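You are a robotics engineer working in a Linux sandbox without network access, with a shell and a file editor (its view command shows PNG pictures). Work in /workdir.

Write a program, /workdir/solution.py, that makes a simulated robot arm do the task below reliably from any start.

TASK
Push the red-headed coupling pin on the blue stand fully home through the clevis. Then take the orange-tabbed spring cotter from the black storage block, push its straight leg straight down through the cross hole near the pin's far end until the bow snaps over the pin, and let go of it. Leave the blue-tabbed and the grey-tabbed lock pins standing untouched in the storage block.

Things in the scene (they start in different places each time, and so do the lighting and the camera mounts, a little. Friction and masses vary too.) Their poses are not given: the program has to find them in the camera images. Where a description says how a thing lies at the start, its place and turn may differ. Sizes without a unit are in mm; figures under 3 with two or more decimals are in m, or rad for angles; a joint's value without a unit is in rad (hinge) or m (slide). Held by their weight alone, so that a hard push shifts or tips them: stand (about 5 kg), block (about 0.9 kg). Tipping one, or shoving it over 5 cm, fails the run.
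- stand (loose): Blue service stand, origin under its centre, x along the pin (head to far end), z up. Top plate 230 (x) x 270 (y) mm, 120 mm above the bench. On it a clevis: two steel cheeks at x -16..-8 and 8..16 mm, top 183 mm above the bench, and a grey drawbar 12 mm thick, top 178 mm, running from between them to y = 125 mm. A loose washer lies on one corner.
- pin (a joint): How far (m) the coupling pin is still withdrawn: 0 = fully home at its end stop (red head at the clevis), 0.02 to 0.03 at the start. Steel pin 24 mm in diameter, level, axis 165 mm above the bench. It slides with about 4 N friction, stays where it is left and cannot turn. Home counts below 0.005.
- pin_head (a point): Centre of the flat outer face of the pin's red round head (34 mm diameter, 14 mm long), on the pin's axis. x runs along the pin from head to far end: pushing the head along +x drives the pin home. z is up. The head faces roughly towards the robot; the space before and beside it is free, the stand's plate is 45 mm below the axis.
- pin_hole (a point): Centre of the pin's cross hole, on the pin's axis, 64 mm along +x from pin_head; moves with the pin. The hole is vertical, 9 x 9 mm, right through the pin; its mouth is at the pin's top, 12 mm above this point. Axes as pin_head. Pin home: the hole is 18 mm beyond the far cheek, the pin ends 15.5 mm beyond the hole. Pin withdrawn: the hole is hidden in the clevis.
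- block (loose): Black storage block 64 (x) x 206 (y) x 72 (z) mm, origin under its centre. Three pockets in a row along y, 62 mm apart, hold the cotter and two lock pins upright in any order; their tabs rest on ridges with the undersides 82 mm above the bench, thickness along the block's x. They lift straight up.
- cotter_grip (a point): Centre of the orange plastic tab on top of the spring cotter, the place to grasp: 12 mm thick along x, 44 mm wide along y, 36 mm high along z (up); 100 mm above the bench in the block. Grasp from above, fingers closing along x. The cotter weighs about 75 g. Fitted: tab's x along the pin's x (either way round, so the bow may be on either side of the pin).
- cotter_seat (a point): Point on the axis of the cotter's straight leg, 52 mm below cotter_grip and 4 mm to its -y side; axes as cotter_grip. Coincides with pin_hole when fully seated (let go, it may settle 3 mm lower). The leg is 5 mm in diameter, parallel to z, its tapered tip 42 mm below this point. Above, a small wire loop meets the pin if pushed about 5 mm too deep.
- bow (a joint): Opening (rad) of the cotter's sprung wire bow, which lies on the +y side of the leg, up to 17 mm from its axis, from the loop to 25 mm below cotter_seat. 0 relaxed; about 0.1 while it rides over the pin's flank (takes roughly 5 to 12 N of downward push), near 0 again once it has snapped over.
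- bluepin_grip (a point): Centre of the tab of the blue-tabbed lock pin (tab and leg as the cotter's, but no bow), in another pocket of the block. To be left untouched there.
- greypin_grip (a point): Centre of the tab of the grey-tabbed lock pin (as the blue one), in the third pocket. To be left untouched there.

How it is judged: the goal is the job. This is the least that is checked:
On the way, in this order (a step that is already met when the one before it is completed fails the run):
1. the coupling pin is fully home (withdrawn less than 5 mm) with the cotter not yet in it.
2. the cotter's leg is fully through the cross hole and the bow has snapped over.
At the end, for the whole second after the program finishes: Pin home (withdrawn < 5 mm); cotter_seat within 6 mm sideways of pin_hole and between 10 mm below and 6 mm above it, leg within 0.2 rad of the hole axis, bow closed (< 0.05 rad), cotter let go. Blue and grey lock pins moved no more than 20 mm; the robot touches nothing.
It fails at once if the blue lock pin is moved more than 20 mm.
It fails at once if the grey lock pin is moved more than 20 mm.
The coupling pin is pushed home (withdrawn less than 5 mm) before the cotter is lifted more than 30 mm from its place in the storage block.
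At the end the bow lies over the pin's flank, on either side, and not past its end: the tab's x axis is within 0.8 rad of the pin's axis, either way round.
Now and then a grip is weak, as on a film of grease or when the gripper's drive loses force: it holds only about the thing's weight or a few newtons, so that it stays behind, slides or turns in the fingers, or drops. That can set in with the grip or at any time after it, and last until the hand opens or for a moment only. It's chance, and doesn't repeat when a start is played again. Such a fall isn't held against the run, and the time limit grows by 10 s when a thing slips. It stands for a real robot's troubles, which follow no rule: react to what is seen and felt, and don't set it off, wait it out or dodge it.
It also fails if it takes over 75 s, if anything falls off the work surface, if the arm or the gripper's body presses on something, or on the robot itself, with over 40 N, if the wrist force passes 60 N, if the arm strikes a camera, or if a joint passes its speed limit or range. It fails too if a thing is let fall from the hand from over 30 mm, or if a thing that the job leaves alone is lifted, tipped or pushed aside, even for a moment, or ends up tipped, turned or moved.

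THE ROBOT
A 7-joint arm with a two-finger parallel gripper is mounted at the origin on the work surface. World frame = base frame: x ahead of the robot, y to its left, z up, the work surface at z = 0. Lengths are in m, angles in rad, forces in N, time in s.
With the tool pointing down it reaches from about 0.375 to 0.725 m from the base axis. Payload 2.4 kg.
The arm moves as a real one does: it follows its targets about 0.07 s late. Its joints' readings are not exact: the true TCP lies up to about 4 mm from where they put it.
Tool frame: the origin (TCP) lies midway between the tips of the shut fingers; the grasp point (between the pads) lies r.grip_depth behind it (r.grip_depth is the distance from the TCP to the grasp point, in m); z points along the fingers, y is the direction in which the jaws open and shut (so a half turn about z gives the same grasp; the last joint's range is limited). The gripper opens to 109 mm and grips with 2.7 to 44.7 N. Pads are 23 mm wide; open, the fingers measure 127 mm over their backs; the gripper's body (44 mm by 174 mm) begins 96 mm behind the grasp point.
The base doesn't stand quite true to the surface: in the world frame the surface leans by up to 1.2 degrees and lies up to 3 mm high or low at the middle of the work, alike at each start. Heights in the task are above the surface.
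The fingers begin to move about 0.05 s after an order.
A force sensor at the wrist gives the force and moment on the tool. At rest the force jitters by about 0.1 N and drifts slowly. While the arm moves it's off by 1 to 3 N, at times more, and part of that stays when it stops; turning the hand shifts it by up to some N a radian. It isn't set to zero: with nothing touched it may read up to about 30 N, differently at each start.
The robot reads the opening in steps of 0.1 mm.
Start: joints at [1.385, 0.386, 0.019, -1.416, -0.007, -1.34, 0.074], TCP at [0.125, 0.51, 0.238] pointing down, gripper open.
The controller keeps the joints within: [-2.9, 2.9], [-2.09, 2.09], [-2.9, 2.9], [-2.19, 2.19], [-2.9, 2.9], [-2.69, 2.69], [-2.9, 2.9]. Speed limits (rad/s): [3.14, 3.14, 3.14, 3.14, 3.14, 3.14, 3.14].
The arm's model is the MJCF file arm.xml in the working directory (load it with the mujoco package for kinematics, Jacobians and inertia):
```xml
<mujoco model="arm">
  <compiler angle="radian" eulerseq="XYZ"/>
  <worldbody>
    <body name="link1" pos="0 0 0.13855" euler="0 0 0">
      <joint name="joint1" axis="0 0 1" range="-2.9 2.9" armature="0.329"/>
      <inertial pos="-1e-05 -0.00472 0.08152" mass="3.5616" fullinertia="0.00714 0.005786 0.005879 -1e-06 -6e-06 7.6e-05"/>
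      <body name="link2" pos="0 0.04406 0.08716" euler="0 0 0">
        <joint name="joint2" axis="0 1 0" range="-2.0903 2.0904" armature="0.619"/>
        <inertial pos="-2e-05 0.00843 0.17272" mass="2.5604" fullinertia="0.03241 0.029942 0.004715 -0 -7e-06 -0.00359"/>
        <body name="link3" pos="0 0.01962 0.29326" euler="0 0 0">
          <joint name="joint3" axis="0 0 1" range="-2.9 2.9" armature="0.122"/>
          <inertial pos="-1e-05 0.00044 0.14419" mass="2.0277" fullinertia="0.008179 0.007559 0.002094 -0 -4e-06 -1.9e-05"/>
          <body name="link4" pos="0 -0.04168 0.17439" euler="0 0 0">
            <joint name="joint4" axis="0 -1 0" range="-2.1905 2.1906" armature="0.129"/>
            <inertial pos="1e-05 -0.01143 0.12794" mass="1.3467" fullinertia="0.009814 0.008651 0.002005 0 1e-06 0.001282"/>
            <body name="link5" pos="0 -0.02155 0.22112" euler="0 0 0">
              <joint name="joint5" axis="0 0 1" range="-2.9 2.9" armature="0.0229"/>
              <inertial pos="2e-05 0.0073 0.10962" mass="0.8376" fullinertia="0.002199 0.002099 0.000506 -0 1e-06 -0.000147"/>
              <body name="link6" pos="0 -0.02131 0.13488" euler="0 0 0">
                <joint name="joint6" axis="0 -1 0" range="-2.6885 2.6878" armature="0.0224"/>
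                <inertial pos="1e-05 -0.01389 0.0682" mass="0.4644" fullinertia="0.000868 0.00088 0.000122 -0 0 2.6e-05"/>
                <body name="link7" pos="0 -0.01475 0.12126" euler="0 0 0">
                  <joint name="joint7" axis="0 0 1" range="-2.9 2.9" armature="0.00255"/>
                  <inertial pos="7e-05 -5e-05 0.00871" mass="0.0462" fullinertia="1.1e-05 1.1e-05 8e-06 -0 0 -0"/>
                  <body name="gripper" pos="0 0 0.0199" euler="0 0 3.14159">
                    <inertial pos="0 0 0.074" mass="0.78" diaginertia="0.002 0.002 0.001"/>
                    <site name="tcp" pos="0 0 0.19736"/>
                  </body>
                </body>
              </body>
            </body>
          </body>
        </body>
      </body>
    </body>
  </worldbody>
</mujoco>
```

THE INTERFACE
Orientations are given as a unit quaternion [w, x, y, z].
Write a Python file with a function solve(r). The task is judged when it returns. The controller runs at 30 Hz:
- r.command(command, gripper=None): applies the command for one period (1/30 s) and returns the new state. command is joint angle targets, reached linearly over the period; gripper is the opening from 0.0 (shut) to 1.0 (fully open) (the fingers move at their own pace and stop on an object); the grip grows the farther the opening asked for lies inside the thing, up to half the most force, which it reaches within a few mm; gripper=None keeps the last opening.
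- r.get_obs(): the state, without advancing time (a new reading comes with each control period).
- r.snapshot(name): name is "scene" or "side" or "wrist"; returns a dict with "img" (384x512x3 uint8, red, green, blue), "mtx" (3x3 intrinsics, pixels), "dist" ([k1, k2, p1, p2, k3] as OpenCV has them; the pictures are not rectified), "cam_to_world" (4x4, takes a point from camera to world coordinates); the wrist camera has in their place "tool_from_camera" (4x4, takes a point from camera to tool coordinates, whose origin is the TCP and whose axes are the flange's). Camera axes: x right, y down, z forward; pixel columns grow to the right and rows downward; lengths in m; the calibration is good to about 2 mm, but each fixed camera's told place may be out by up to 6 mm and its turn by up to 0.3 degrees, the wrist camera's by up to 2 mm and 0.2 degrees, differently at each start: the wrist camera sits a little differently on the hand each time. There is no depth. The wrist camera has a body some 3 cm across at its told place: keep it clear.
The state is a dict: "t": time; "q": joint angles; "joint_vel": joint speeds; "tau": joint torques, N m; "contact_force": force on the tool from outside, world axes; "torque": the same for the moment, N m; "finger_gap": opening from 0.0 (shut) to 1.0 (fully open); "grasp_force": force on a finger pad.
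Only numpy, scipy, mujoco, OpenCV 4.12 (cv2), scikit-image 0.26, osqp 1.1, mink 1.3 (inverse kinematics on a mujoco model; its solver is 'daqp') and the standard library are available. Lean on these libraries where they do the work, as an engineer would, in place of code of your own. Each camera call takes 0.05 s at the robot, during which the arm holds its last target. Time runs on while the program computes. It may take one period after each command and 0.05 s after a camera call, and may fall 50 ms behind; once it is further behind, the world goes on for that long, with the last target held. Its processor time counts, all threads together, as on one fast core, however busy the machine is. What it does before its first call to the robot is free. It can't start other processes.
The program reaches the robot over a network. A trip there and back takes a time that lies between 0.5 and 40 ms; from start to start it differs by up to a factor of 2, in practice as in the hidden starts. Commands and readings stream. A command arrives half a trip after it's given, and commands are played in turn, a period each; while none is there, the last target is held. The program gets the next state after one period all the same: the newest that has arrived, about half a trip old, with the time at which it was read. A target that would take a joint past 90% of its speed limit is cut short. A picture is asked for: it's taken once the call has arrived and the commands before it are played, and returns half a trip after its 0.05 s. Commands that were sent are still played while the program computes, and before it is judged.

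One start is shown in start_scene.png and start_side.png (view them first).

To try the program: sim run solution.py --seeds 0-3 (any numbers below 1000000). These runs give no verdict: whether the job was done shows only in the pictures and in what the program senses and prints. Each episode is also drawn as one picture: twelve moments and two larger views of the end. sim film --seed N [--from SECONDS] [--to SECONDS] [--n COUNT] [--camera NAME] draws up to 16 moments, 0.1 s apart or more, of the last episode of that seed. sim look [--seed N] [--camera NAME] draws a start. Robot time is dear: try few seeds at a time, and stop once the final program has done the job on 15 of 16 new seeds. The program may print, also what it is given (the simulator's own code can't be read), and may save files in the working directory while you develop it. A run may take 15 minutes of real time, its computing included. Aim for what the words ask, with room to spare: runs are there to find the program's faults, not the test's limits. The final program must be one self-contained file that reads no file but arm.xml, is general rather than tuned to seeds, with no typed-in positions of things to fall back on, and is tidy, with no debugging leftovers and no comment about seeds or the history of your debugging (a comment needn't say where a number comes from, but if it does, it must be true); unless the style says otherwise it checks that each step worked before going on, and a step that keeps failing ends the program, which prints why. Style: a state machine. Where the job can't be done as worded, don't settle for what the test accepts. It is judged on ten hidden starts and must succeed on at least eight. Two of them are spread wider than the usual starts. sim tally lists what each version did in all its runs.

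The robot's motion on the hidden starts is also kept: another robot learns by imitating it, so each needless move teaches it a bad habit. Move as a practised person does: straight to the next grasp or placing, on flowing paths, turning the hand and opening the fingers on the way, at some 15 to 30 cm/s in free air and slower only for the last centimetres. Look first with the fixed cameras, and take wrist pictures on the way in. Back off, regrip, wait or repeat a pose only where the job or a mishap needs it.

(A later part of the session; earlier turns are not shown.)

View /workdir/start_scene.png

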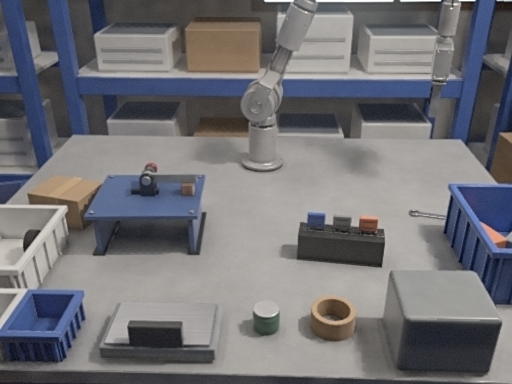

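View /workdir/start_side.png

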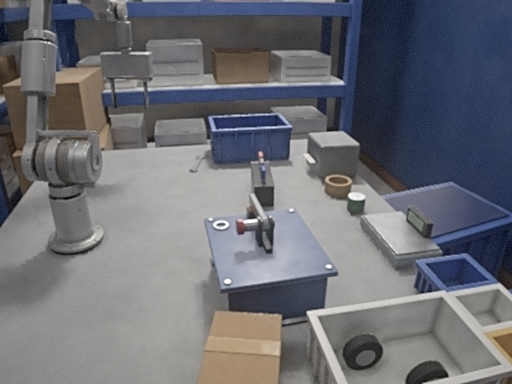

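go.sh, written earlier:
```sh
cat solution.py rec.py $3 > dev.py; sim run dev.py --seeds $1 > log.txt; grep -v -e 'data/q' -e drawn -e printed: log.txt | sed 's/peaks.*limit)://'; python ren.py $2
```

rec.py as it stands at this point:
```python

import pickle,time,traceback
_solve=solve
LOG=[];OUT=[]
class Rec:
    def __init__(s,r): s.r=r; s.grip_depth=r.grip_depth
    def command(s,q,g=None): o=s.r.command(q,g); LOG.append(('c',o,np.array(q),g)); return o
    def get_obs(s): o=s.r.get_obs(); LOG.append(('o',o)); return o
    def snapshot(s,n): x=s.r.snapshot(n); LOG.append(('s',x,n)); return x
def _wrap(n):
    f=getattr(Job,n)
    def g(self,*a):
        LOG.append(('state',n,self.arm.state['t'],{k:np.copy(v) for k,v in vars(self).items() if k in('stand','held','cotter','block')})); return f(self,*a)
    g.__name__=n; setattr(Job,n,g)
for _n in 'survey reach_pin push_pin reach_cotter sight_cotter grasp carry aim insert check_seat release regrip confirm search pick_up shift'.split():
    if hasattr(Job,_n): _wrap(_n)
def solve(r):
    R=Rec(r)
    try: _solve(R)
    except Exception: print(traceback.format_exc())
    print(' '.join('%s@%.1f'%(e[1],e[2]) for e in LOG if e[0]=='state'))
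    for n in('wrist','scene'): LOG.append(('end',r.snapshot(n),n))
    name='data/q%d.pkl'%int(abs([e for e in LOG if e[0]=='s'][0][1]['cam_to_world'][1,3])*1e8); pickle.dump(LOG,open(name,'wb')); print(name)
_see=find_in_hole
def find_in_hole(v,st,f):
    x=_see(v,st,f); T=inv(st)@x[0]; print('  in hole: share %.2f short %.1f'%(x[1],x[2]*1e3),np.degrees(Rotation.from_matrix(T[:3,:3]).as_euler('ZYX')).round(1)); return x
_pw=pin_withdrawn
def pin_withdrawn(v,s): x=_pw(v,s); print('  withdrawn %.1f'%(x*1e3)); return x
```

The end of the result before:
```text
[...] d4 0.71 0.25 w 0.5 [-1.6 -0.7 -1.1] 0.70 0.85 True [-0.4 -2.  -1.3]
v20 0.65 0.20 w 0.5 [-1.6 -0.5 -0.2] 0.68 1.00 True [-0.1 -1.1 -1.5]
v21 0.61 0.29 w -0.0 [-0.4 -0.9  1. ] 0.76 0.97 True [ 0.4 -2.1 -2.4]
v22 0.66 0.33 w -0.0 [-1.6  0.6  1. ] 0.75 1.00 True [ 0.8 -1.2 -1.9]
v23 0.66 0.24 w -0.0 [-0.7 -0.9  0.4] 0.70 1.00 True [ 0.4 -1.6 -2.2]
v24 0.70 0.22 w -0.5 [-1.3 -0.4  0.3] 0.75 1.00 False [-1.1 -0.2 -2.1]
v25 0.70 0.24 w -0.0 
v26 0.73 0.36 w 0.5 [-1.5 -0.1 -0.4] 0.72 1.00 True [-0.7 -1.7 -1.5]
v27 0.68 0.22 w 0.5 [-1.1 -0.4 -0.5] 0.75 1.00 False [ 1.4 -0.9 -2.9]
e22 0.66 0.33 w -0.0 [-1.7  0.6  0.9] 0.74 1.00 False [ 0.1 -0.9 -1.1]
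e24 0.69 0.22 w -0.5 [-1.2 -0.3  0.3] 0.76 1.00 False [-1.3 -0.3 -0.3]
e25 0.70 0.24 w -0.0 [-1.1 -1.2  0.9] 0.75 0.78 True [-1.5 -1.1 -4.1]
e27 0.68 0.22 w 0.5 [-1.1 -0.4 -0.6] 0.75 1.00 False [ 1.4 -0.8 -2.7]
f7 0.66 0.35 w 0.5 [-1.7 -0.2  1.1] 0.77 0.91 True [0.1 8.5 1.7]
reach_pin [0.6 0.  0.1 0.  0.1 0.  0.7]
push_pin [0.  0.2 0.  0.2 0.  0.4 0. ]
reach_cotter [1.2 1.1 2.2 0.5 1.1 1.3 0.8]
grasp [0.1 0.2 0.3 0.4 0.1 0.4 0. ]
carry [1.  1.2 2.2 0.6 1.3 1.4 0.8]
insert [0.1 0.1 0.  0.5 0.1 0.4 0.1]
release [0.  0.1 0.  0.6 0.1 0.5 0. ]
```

```bash
cd /workdir; sed -i 's/if share < 0.4:\r\?$/if share < 0.35:/' solution.py; sed -i 's/ regrip confirm/ back_out regrip confirm/' rec.py
cat > wrong.py <<'E'

_fh=find_held
def find_held(s,w,h):
    a,q,c=_fh(s,w,h); return a@HALF_TURN,q,False
E
sh go.sh 22 g wrong.py
echo '[["insert",1.2,12.2],["insert",1.3,12.1]]' > plan.json; rm -rf tickets; sh go.sh 21,24 g inject.py; python an.py g22 g21 g24; sed -n '/^class Arm/,$p' solution.py
```

View /workdir/pics/v.png

```text
seed 22: ran (34.22 s, 0.83 s of it while the program computed)
   {'wrist_N': 12.03, 'joint_speed': 0.42}
      withdrawn -0.0
      in hole: share 0.89 short 2.9 [179.4  -0.8   0.3]
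      in hole: share 0.99 short -4.3 [-179.     2.7   17.4]
    15.8 s: the cotter is -4 mm short, leaning 0.27 rad; next: regrip
      in hole: share 0.75 short -5.1 [-175.4    5.1   15.2]
      in hole: share 0.94 short -1.3 [177.7  -0.7   3.4]
      in hole: share 1.00 short -3.1 [179.    1.1  18.2]
    19.6 s: the cotter is -3 mm short, leaning 0.26 rad; next: regrip
      in hole: share 0.85 short -5.2 [-179.5    1.3   17.7]
      in hole: share 0.96 short -0.3 [179.8   3.7   0.6]
      in hole: share 0.92 short -3.7 [177.7   1.1  17.6]
    23.4 s: the cotter is -4 mm short, leaning 0.24 rad; next: regrip
      in hole: share 0.92 short -4.8 [-179.6    1.8   18.3]
      in hole: share 0.94 short -1.3 [179.9   0.7  -1.1]
      in hole: share 0.96 short -3.5 [177.7   0.8  17.6]
    27.2 s: the cotter is -3 mm short, leaning 0.24 rad; next: regrip
      in hole: share 0.88 short -4.3 [-178.7    4.7   18.1]
      in hole: share 0.98 short -0.9 [180.    1.1   0.2]
      in hole: share 0.95 short -3.7 [177.9  -0.4  17.9]
    31.0 s: the cotter is -4 mm short, leaning 0.25 rad; next: regrip
      in hole: share 0.83 short -5.3 [-179.6    0.7   17.4]
    Gave up: insert keeps failing: the cotter is -4 mm short, leaning 0.25 rad
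    survey@0.0 reach_pin@0.1 push_pin@3.8 reach_cotter@5.6 sight_cotter@7.9 grasp@8.0 carry@9.3 aim@12.2 insert@12.3 check_seat@14.4 release@14.5 confirm@15.4 regrip@15.8 insert@17.5 check_seat@18.1 release@18.2 confirm@19.2 regrip@19.6 insert@21.3 check_seat@21.9 release@22.1 confirm@23.0 regrip@23.4 insert@25.1 check_seat@25.7 release@25.8 confirm@26.8 regrip@27.2 insert@28.9 check_seat@29.5 release@29.7 confirm@30.6 regrip@31.0
1 run
seed 21: ran (22.83 s, 0.25 s of it while the program computed)
   {'wrist_N': 13.01, 'joint_speed': 0.29}
      FAULT ['insert', 1.2, 12.2]
      withdrawn -0.0
    8.6 s: the cotter slipped out of the fingers; next: sight_cotter
      in hole: share 0.80 short 22.5 [ 4.9 -1.  -2.2]
    15.0 s: the cotter slid in the fingers, 22 mm short; next: regrip
      in hole: share 0.87 short 21.7 [ 3.  -0.4 -1.8]
      in hole: share 1.00 short -1.8 [-3.6  1.2  0.1]
      in hole: share 1.00 short -0.6 [-4.5  9.8 -5.5]
    18.2 s: the cotter is -1 mm short, leaning 0.20 rad; next: regrip
      in hole: share 0.94 short -2.5 [-0.5  0.6 -4.3]
      in hole: share 0.96 short -2.5 [ 0.2  0.1 -0.1]
      in hole: share 0.91 short -0.9 [12.1 -2.6 -4.5]
    Done: the pin is home and the cotter is seated.
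    survey@0.0 reach_pin@0.1 push_pin@2.6 reach_cotter@4.4 sight_cotter@6.5 grasp@6.6 carry@7.9 sight_cotter@8.6 grasp@8.7 carry@10.0 aim@12.5 insert@12.7 check_seat@14.7 regrip@15.0 insert@16.1 check_seat@16.8 release@16.9 confirm@17.8 regrip@18.2 insert@19.8 check_seat@20.2 release@20.4 confirm@21.3
seed 24: ran (18.2 s, 0.28 s of it while the program computed)
   {'wrist_N': 12.56, 'joint_speed': 0.25}
      FAULT ['insert', 1.3, 12.1]
      withdrawn -0.0
      in hole: share 0.89 short 25.7 [  1.1  -6.2 -14.1]
    13.8 s: the cotter slid in the fingers, 26 mm short; next: regrip
      in hole: share 0.91 short 23.7 [ -1.3  -0.7 -12.8]
      in hole: share 0.94 short -2.5 [ 0.   1.  -0.1]
      in hole: share 1.00 short -1.4 [ 1.8 -3.1 -2.9]
    Done: the pin is home and the cotter is seated.
    survey@0.0 reach_pin@0.1 push_pin@3.3 reach_cotter@5.2 sight_cotter@7.3 grasp@7.4 carry@8.7 aim@11.3 insert@11.4 check_seat@13.5 regrip@13.8 insert@14.8 check_seat@15.6 release@15.7 confirm@16.6
2 run
g22 stand [ 607.1 -144.     6.9] [13.98, -0.66, -0.2] moved [-1.4 -0.2  0.9] [0.18, 0.01, -0.22] held change [ 0.8 -0.3 -1.5] [179.99, 0.0, 0.71]
g21 stand [481.6 117.2   4.8] [9.32, -0.69, -0.25] moved [0.5 0.4 1. ] [0.21, -0.23, 0.45] held change [ 0.2 -1.1 -0.9] [-0.0, 0.01, 0.0]
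g24 stand [463.9 -91.2   5. ] [0.56, -0.68, 0.01] moved [-0.5  0.1  0.1] [0.08, -0.26, 0.19] held change [-1.3  0.  -1.4] [-0.08, -0.02, 0.01]
class Arm:
    """Plays overlapping strokes, which add up to one flowing path."""

    TURN_SPEED = 1.0
    SHOULDER = np.array([0, 0, 0.2257])
    WRIST = np.array([0, 0, -0.3385])       # joint 6, in the tool's frame
    MAX_STRETCH = 0.810                     # shoulder to wrist, the elbow still a little bent

    def __init__(self, robot):
        self.robot = robot
        model = mujoco.MjModel.from_xml_path("arm.xml")
        model.jnt_range[3, 1] = -0.2
        self.wanted, self.measured = mink.Configuration(model), mink.Configuration(model)
        self.reach = mink.FrameTask("tcp", "site", position_cost=1.0, orientation_cost=0.5)
        self.elbow = mink.PostureTask(model, cost=[0, 0, 0.03, 0, 0, 0, 0], gain=0.05)
        self.elbow.set_target(np.zeros(7))
        self.limits = [mink.ConfigurationLimit(model, min_distance_from_limits=0.03),
                       mink.VelocityLimit(model, {f"joint{k}": 2.2 for k in range(1, 8)})]
        self.state = robot.get_obs()
        self.wanted.update(self.state["q"])
        self.origin, self.strokes, self.clock = to_coords(self.tool()), [], 0.0
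        self.opening = FULL_GAP

    def tool(self, q=None):
        self.measured.update(self.state["q"] if q is None else q)
        return self.measured.get_transform_frame_to_world("tcp", "site").as_matrix()

    def target(self):
        return from_coords(self.origin + sum(s.at(self.clock) for s in self.strokes))

    @property
    def gap(self):
        return self.state["finger_gap"] * FULL_GAP

    @property
    def force(self):
        return np.array(self.state["contact_force"])

    def picture(self, name):
        before = self.state["q"]
        shot = self.robot.snapshot(name)
        self.state = self.robot.get_obs()
        return View(shot, self.tool((before + self.state["q"]) / 2), self.gap)

    def go(self, T, speed, ease=0.35, overlap=0.0, opening=None):
        """Queue a stroke to T that begins `overlap` seconds before the last one ends.

        The fingers go to `opening` on the way.
        """
        here = self.origin + sum(s.change for s in self.strokes)
        change = to_coords(T) - here
        length = norm(change[:3] * [1, here[0] + change[0] / 2, 1])
        duration = max(length / speed, norm(change[3:]) / self.TURN_SPEED, ease)
        start = max([self.clock] + [s.end - overlap for s in self.strokes])
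        self.strokes.append(Stroke(change, start, duration, ease, opening))

    def within_reach(self, T):
        """T, tipped outwards about the carried cotter's tip where the elbow would straighten."""
        pivot = apply(T, (0, 0, 0.08))
        span = apply(T, self.WRIST) - self.SHOULDER
        excess = 0.004 * np.logaddexp(0, (norm(span) - self.MAX_STRETCH) / 0.004)
        axis = np.cross(span / norm(span), apply(T, self.WRIST) - pivot)
        tip = nudge(pose(pivot), np.r_[0, 0, 0, axis * excess / max(axis @ axis, 0.05)])
        return tip @ pose(-pivot) @ T

    def step(self):
        self.clock += DT
        for stroke in self.strokes:
            if stroke.opening is not None and self.clock > stroke.start + stroke.ease / 2:
                self.opening = stroke.opening
        self.reach.set_target(mink.SE3.from_matrix(self.within_reach(self.target())))
        for _ in range(2):
            velocity = mink.solve_ik(self.wanted, [self.reach, self.elbow], DT / 2, "daqp",
                                     damping=1e-6, limits=self.limits)
            self.wanted.integrate_inplace(velocity, DT / 2)
        self.state = self.robot.command(self.wanted.q, self.opening / FULL_GAP)

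    def play(self, until=lambda: False):
        """Play the queued strokes; True if `until` cut them short."""
        stopped = False
        while not stopped and any(self.clock < s.end for s in self.strokes):
            self.step()
            stopped = until()
        self.origin, self.strokes = to_coords(self.target()), []
        return stopped

    def hold(self, seconds, until=lambda: False):
        """Keep still for that long at most; True if `until` came about."""
        for _ in range(round(seconds / DT)):
            self.step()
            if until():
                return True
        return False


def shifted(T, offset):
    return pose(offset) @ T


# ---------------------------------------------------------------- the job

class Job:
    """The state machine: each state does one step, checks it, and returns the next state."""

    MAX_VISITS = 5
    AIM_SHIFTS = (0, 0, 0.003, -0.003)      # of the leg's assumed place, miss by miss
    OPEN = 0.04             # finger gap for coming onto the tab and leaving it

    def __init__(self, robot):
        self.arm = Arm(robot)
        self.grasp_pose = pose((0, 0, 0.003)) @ DOWN @ pose((0, 0, robot.grip_depth))
        self.visits, self.misses = Counter(), 0
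        self.trouble = "no cause noted"
        self.stand = self.block = self.pocket = None
        self.pin_home = False
        self.cotter = None      # in the world, where it was last seen out of the hand
        self.held = None        # in the tool's frame

    def run(self):
        state = self.survey
        while state:
            self.visits[state] += 1
            if self.visits[state] > self.MAX_VISITS:
                raise Failure(f"{state.__name__} keeps failing: {self.trouble}")
            state = state()

    def retry(self, state, trouble):
        self.trouble = trouble
        print(f"{self.arm.state['t']:.1f} s: {trouble}; next: {state.__name__}")
        return state

    # -- poses and checks that the states share

    def pusher(self, withdrawn, height=HOLE[2] - 0.007):
        """Tool pose with the shut fingers at the head of a pin withdrawn that far."""
        return self.stand @ pose((HEAD_FACE - FINGER_BACK - withdrawn, 0, height)) @ DOWN

    def facing(self):
        """The cotter's yaw on the stand, given which way round it is held."""
        return 0.0 if self.held[1, 0] > 0 else np.pi

    def inserting(self, depth):
        """Tool pose that holds the cotter upright, its tip that far below the hole's mouth."""
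        tip = self.stand @ pose(HOLE + (0, 0, PIN_RADIUS - depth), self.facing())
        return tip @ pose(-TIP) @ inv(self.held)

    def depth(self):
        """How far the held cotter's tip is below the hole's mouth."""
        return HOLE[2] + PIN_RADIUS - apply(inv(self.stand) @ self.arm.tool() @ self.held, TIP)[2]

    def dropped(self):
        return self.arm.gap < 0.007

    def close_on(self, width):
        """Shut the fingers; True if they grip something of that width firmly."""
        arm = self.arm
        arm.opening = 0.0
        return arm.hold(1.0, lambda: arm.state["grasp_force"] > 18) and abs(arm.gap - width) < 0.004

    def open_to(self, gap):
        """Open the fingers; True once they are well on their way."""
        arm, enough = self.arm, min(gap - 0.003, self.arm.gap + 0.02)
        arm.opening = gap
        return arm.hold(1.0, lambda: arm.gap > enough)

    def look_at_hole(self):
        """Note where the cotter stands in the hole: (share that agrees, how far from seated)."""
        scene, wrist = self.arm.picture("scene"), self.arm.picture("wrist")
        align_to_stand(scene, self.stand)
        self.cotter, share, short = find_in_hole([scene, wrist], self.stand, self.facing())
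        return share, short

    # -- the pin

    def survey(self):
        views = [self.arm.picture("scene"), self.arm.picture("side")]
        if self.visits[self.survey] > 1:
            views.append(self.arm.picture("wrist"))
        stand_score, stand = find_stand(views, SEARCH_AREA, np.radians(range(-64, 65, 4)), 0.005)
        block_score, self.block, self.pocket = find_block(
            views, SEARCH_AREA, np.radians(range(-90, 90, 6)), 0.005)
        if min(stand_score, block_score) < 0.6:
            return self.retry(self.survey, "the stand or the block is not in view")
        if yaw_of(self.block) - np.arctan2(self.block[1, 3], self.block[0, 3]) > 1.0:
            # Come at the tab the other way round, to keep the last joint within its range.
            self.block, self.pocket = self.block @ HALF_TURN, -self.pocket
        if self.pin_home:
            return self.reach_cotter
        self.stand = stand
        return self.reach_pin

    def reach_pin(self):
        arm = self.arm
        arm.go(self.pusher(0.047, 0.23), FREE_SPEED, ease=0.5, overlap=0.2, opening=0.0)
        arm.play()
        view = arm.picture("wrist")
        _, guess = find_stand([view], *around(self.stand, 0.036, 8), 0.003)
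        self.stand, share = fit([view], guess, [PLATE, DRAWBAR],
                                [0.01, 0.01, 0.008, 0.007, 0.007, 0.05], (9, 4, 2.5))
        if share < 0.35:
            return self.retry(self.survey, "the plate's outline does not match")
        arm.go(self.pusher(MAX_WITHDRAWN + 0.010), 0.2)
        return self.push_pin

    def push_pin(self):
        """The stand may slide under little more force than the pin, so the travel is limited too."""
        arm, axis, rest = self.arm, self.stand[:3, 0], self.arm.force
        arm.go(self.pusher(0.003), 0.045, ease=0.2, overlap=0.25)
        arm.go(self.pusher(-0.008), 0.02, ease=0.15, overlap=0.17)
        sliding = []

        def at_stop():
            push = (rest - arm.force) @ axis
            to_go = (self.pusher(0) - arm.tool())[:3, 3] @ axis
            if 0.003 < to_go < 0.018:
                sliding.append(push)
            return (to_go < 0.003 and push > np.median(sliding or [4]) + 3.5) or norm(rest - arm.force) > 25

        arm.play(at_stop)
        view = arm.picture("wrist")
        seen, _ = fit([view], self.stand, [DRAWBAR], [0.005, 0, 0, 0, 0, 0], (12, 5, 2.5))
        withdrawn = pin_withdrawn(view, seen)
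        arm.go(shifted(arm.target(), -0.012 * axis), 0.1, ease=0.2)
        if withdrawn > 0.003:
            return self.retry(self.reach_pin, f"the pin is still withdrawn {withdrawn * 1000:.0f} mm")
        self.pin_home = True
        arm.go(self.pusher(0.012, 0.215), 0.2, ease=0.3, overlap=0.25)
        return self.reach_cotter

    # -- the cotter

    def reach_cotter(self):
        arm = self.arm
        tab = self.block @ pose((0, self.pocket * POCKET_PITCH, TAB_HEIGHT))
        arm.go(shifted(tab @ self.grasp_pose, (0, 0, 0.125)), FREE_SPEED, ease=0.45, overlap=0.3,
               opening=self.OPEN)
        arm.play()
        return self.sight_cotter

    def sight_cotter(self):
        view = self.arm.picture("wrist")
        _, block, pocket = find_block([view], *around(self.block, 0.036, 14), 0.002)
        tab, block_share = fit([view], block @ pose((0, pocket * POCKET_PITCH, TAB_HEIGHT)),
                               [block_under(pocket), TAB], [0.01, 0.01, 0.008, 0.006, 0.006, 0.05],
                               (8, 4, 2.5))
        self.cotter, tab_share = fit([view], tab, [TAB], [0.001, 0.002, 0.0005, 0.002, 0.002, 0.02], (3, 2))
        if min(block_share, tab_share) < 0.4:
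            return self.retry(self.survey if self.held is None else self.search,
                              "the cotter is not seen in the block")
        self.block, self.pocket = block, pocket
        return self.grasp

    def grasp(self):
        arm, grip, rest = self.arm, self.cotter @ self.grasp_pose, self.arm.force
        if arm.target()[2, 3] > grip[2, 3] + 0.04:
            arm.go(shifted(grip, (0, 0, 0.03)), 0.22)
        arm.go(grip, 0.1, ease=0.3, overlap=0.35)
        if arm.play(lambda: norm(arm.force - rest) > 12):
            return self.retry(self.reach_cotter, "the fingers struck something")
        if not self.close_on(TAB_SIZE[0]):
            self.open_to(self.OPEN)
            return self.retry(self.sight_cotter, "no firm grip on the tab")
        self.held = inv(arm.tool()) @ self.cotter
        return self.carry

    def carry(self):
        arm, over_hole = self.arm, self.inserting(-HOVER)
        rise = over_hole[2, 3] - arm.target()[2, 3]
        arm.go(shifted(arm.target(), rise * self.cotter[:3, 2]), 0.2, ease=0.4)
        arm.go(over_hole, FREE_SPEED, ease=0.55, overlap=0.55)
        if not arm.play(self.dropped):
            return self.aim
        self.open_to(self.OPEN)
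        over_pocket = norm((arm.tool() - self.cotter)[:2, 3]) < 0.02
        return self.retry(self.sight_cotter if over_pocket else self.search,
                          "the cotter slipped out of the fingers")

    def aim(self):
        arm = self.arm
        scene, wrist = arm.picture("scene"), arm.picture("wrist")
        if self.dropped():
            return self.retry(self.search, "the cotter slipped out of the fingers")
        self.stand, stand_share = fit([wrist], self.stand, [PLATE, DRAWBAR, PIN_END],
                                      [0.005, 0.005, 0.003, 0.005, 0.005, 0.02], (9, 4, 2.5))
        align_to_stand(scene, self.stand)
        held, tab_share, clear = find_held(scene, wrist, self.held)
        if min(stand_share, tab_share) < 0.35:
            return self.retry(self.aim, "the cotter or the stand is not seen clearly")
        if not clear and self.misses % 2:
            held = held @ HALF_TURN
        self.held = held @ pose((0, self.AIM_SHIFTS[self.misses % len(self.AIM_SHIFTS)], 0))
        return self.insert

    def insert(self):
        arm, rest, up = self.arm, self.arm.force, self.stand[:3, 2]
        if self.depth() < 0:
            arm.go(self.inserting(self.depth()), 0.1, ease=0.16)
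            arm.go(self.inserting(-0.006), 0.1, ease=0.25, overlap=0.28)
            arm.go(self.inserting(0.006), 0.03, ease=0.2, overlap=0.2)
        arm.go(self.inserting(SEATED_DEPTH + 0.0015), 0.05, ease=0.2, overlap=0.2)

        def blocked():
            push, depth = arm.force - rest, self.depth()
            if depth < 0.012:
                return norm(push) > (4.5 if depth > -0.006 else 8)
            return push @ up > 4 if depth > SEATED_DEPTH - 0.003 else norm(push) > 20

        stopped = arm.play(lambda: blocked() or self.dropped())
        if self.dropped():
            return self.retry(self.search, "the cotter slipped out of the fingers")
        if stopped and self.depth() < 0.012:
            return self.retry(self.back_out, "the leg missed the hole")
        return self.check_seat

    def back_out(self):
        self.misses += 1
        self.arm.go(self.inserting(-HOVER), 0.1)
        self.arm.play()
        return self.aim

    def check_seat(self):
        share, short = self.look_at_hole()
        if share < 0.5:
            return self.retry(self.back_out, "the cotter is not seen in the hole")
        if short > 0.007:
            self.open_to(0.024)
            return self.retry(self.regrip, f"the cotter slid in the fingers, {short * 1000:.0f} mm short")
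        return self.release

    def regrip(self):
        """Take a fresh grip, which also stands it upright, on a cotter part of the way in."""
        arm, rest = self.arm, self.arm.force
        _, y, z = apply(inv(self.stand), self.cotter[:3, 3])
        arm.go(self.stand @ pose((HOLE[0], y, z)) @ self.grasp_pose, 0.1)
        if arm.play(lambda: norm(arm.force - rest) > 12):
            arm.go(shifted(arm.target(), (0, 0, 0.03)), 0.1)
            arm.play()
            return self.retry(self.search, "the fingers struck something")
        if not self.close_on(TAB_SIZE[0]):
            return self.retry(self.search, "no firm grip on the tab")
        self.look_at_hole()
        self.held = inv(arm.tool()) @ self.cotter
        return self.insert

    def release(self):
        arm = self.arm
        if not self.open_to(0.024):
            return self.retry(self.release, "the fingers did not open")
        arm.opening = self.OPEN
        arm.go(shifted(arm.target(), 0.06 * self.stand[:3, 2]), 0.2)
        arm.play()
        return self.confirm

    def confirm(self):
        share, short = self.look_at_hole()
        if share < 0.5:
            return self.retry(self.search, "the cotter is not seen in the hole")
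        leg = apply(inv(self.stand) @ self.cotter, (0, SEAT[1], 0)) - HOLE
        lean = np.arctan2(norm(leg[:2]), leg[2])
        if short > 0.006 or lean > 0.19:
            self.open_to(0.07)
            return self.retry(self.regrip, f"the cotter is {short * 1000:.0f} mm short, leaning {lean:.2f} rad")
        return None

    def search(self):
        """A cotter lost over the hole may have fallen into it."""
        self.open_to(0.07)
        self.arm.hold(0.3)
        share, short = self.look_at_hole()
        if share < 0.6:
            raise Failure("the cotter has fallen and stands neither in its pocket nor in the hole")
        return self.regrip if short > 0.006 else self.release


def solve(r):
    try:
        Job(r).run()
        print("Done: the pin is home and the cotter is seated.")
    except Failure as failure:
        print(f"Gave up: {failure}")
```

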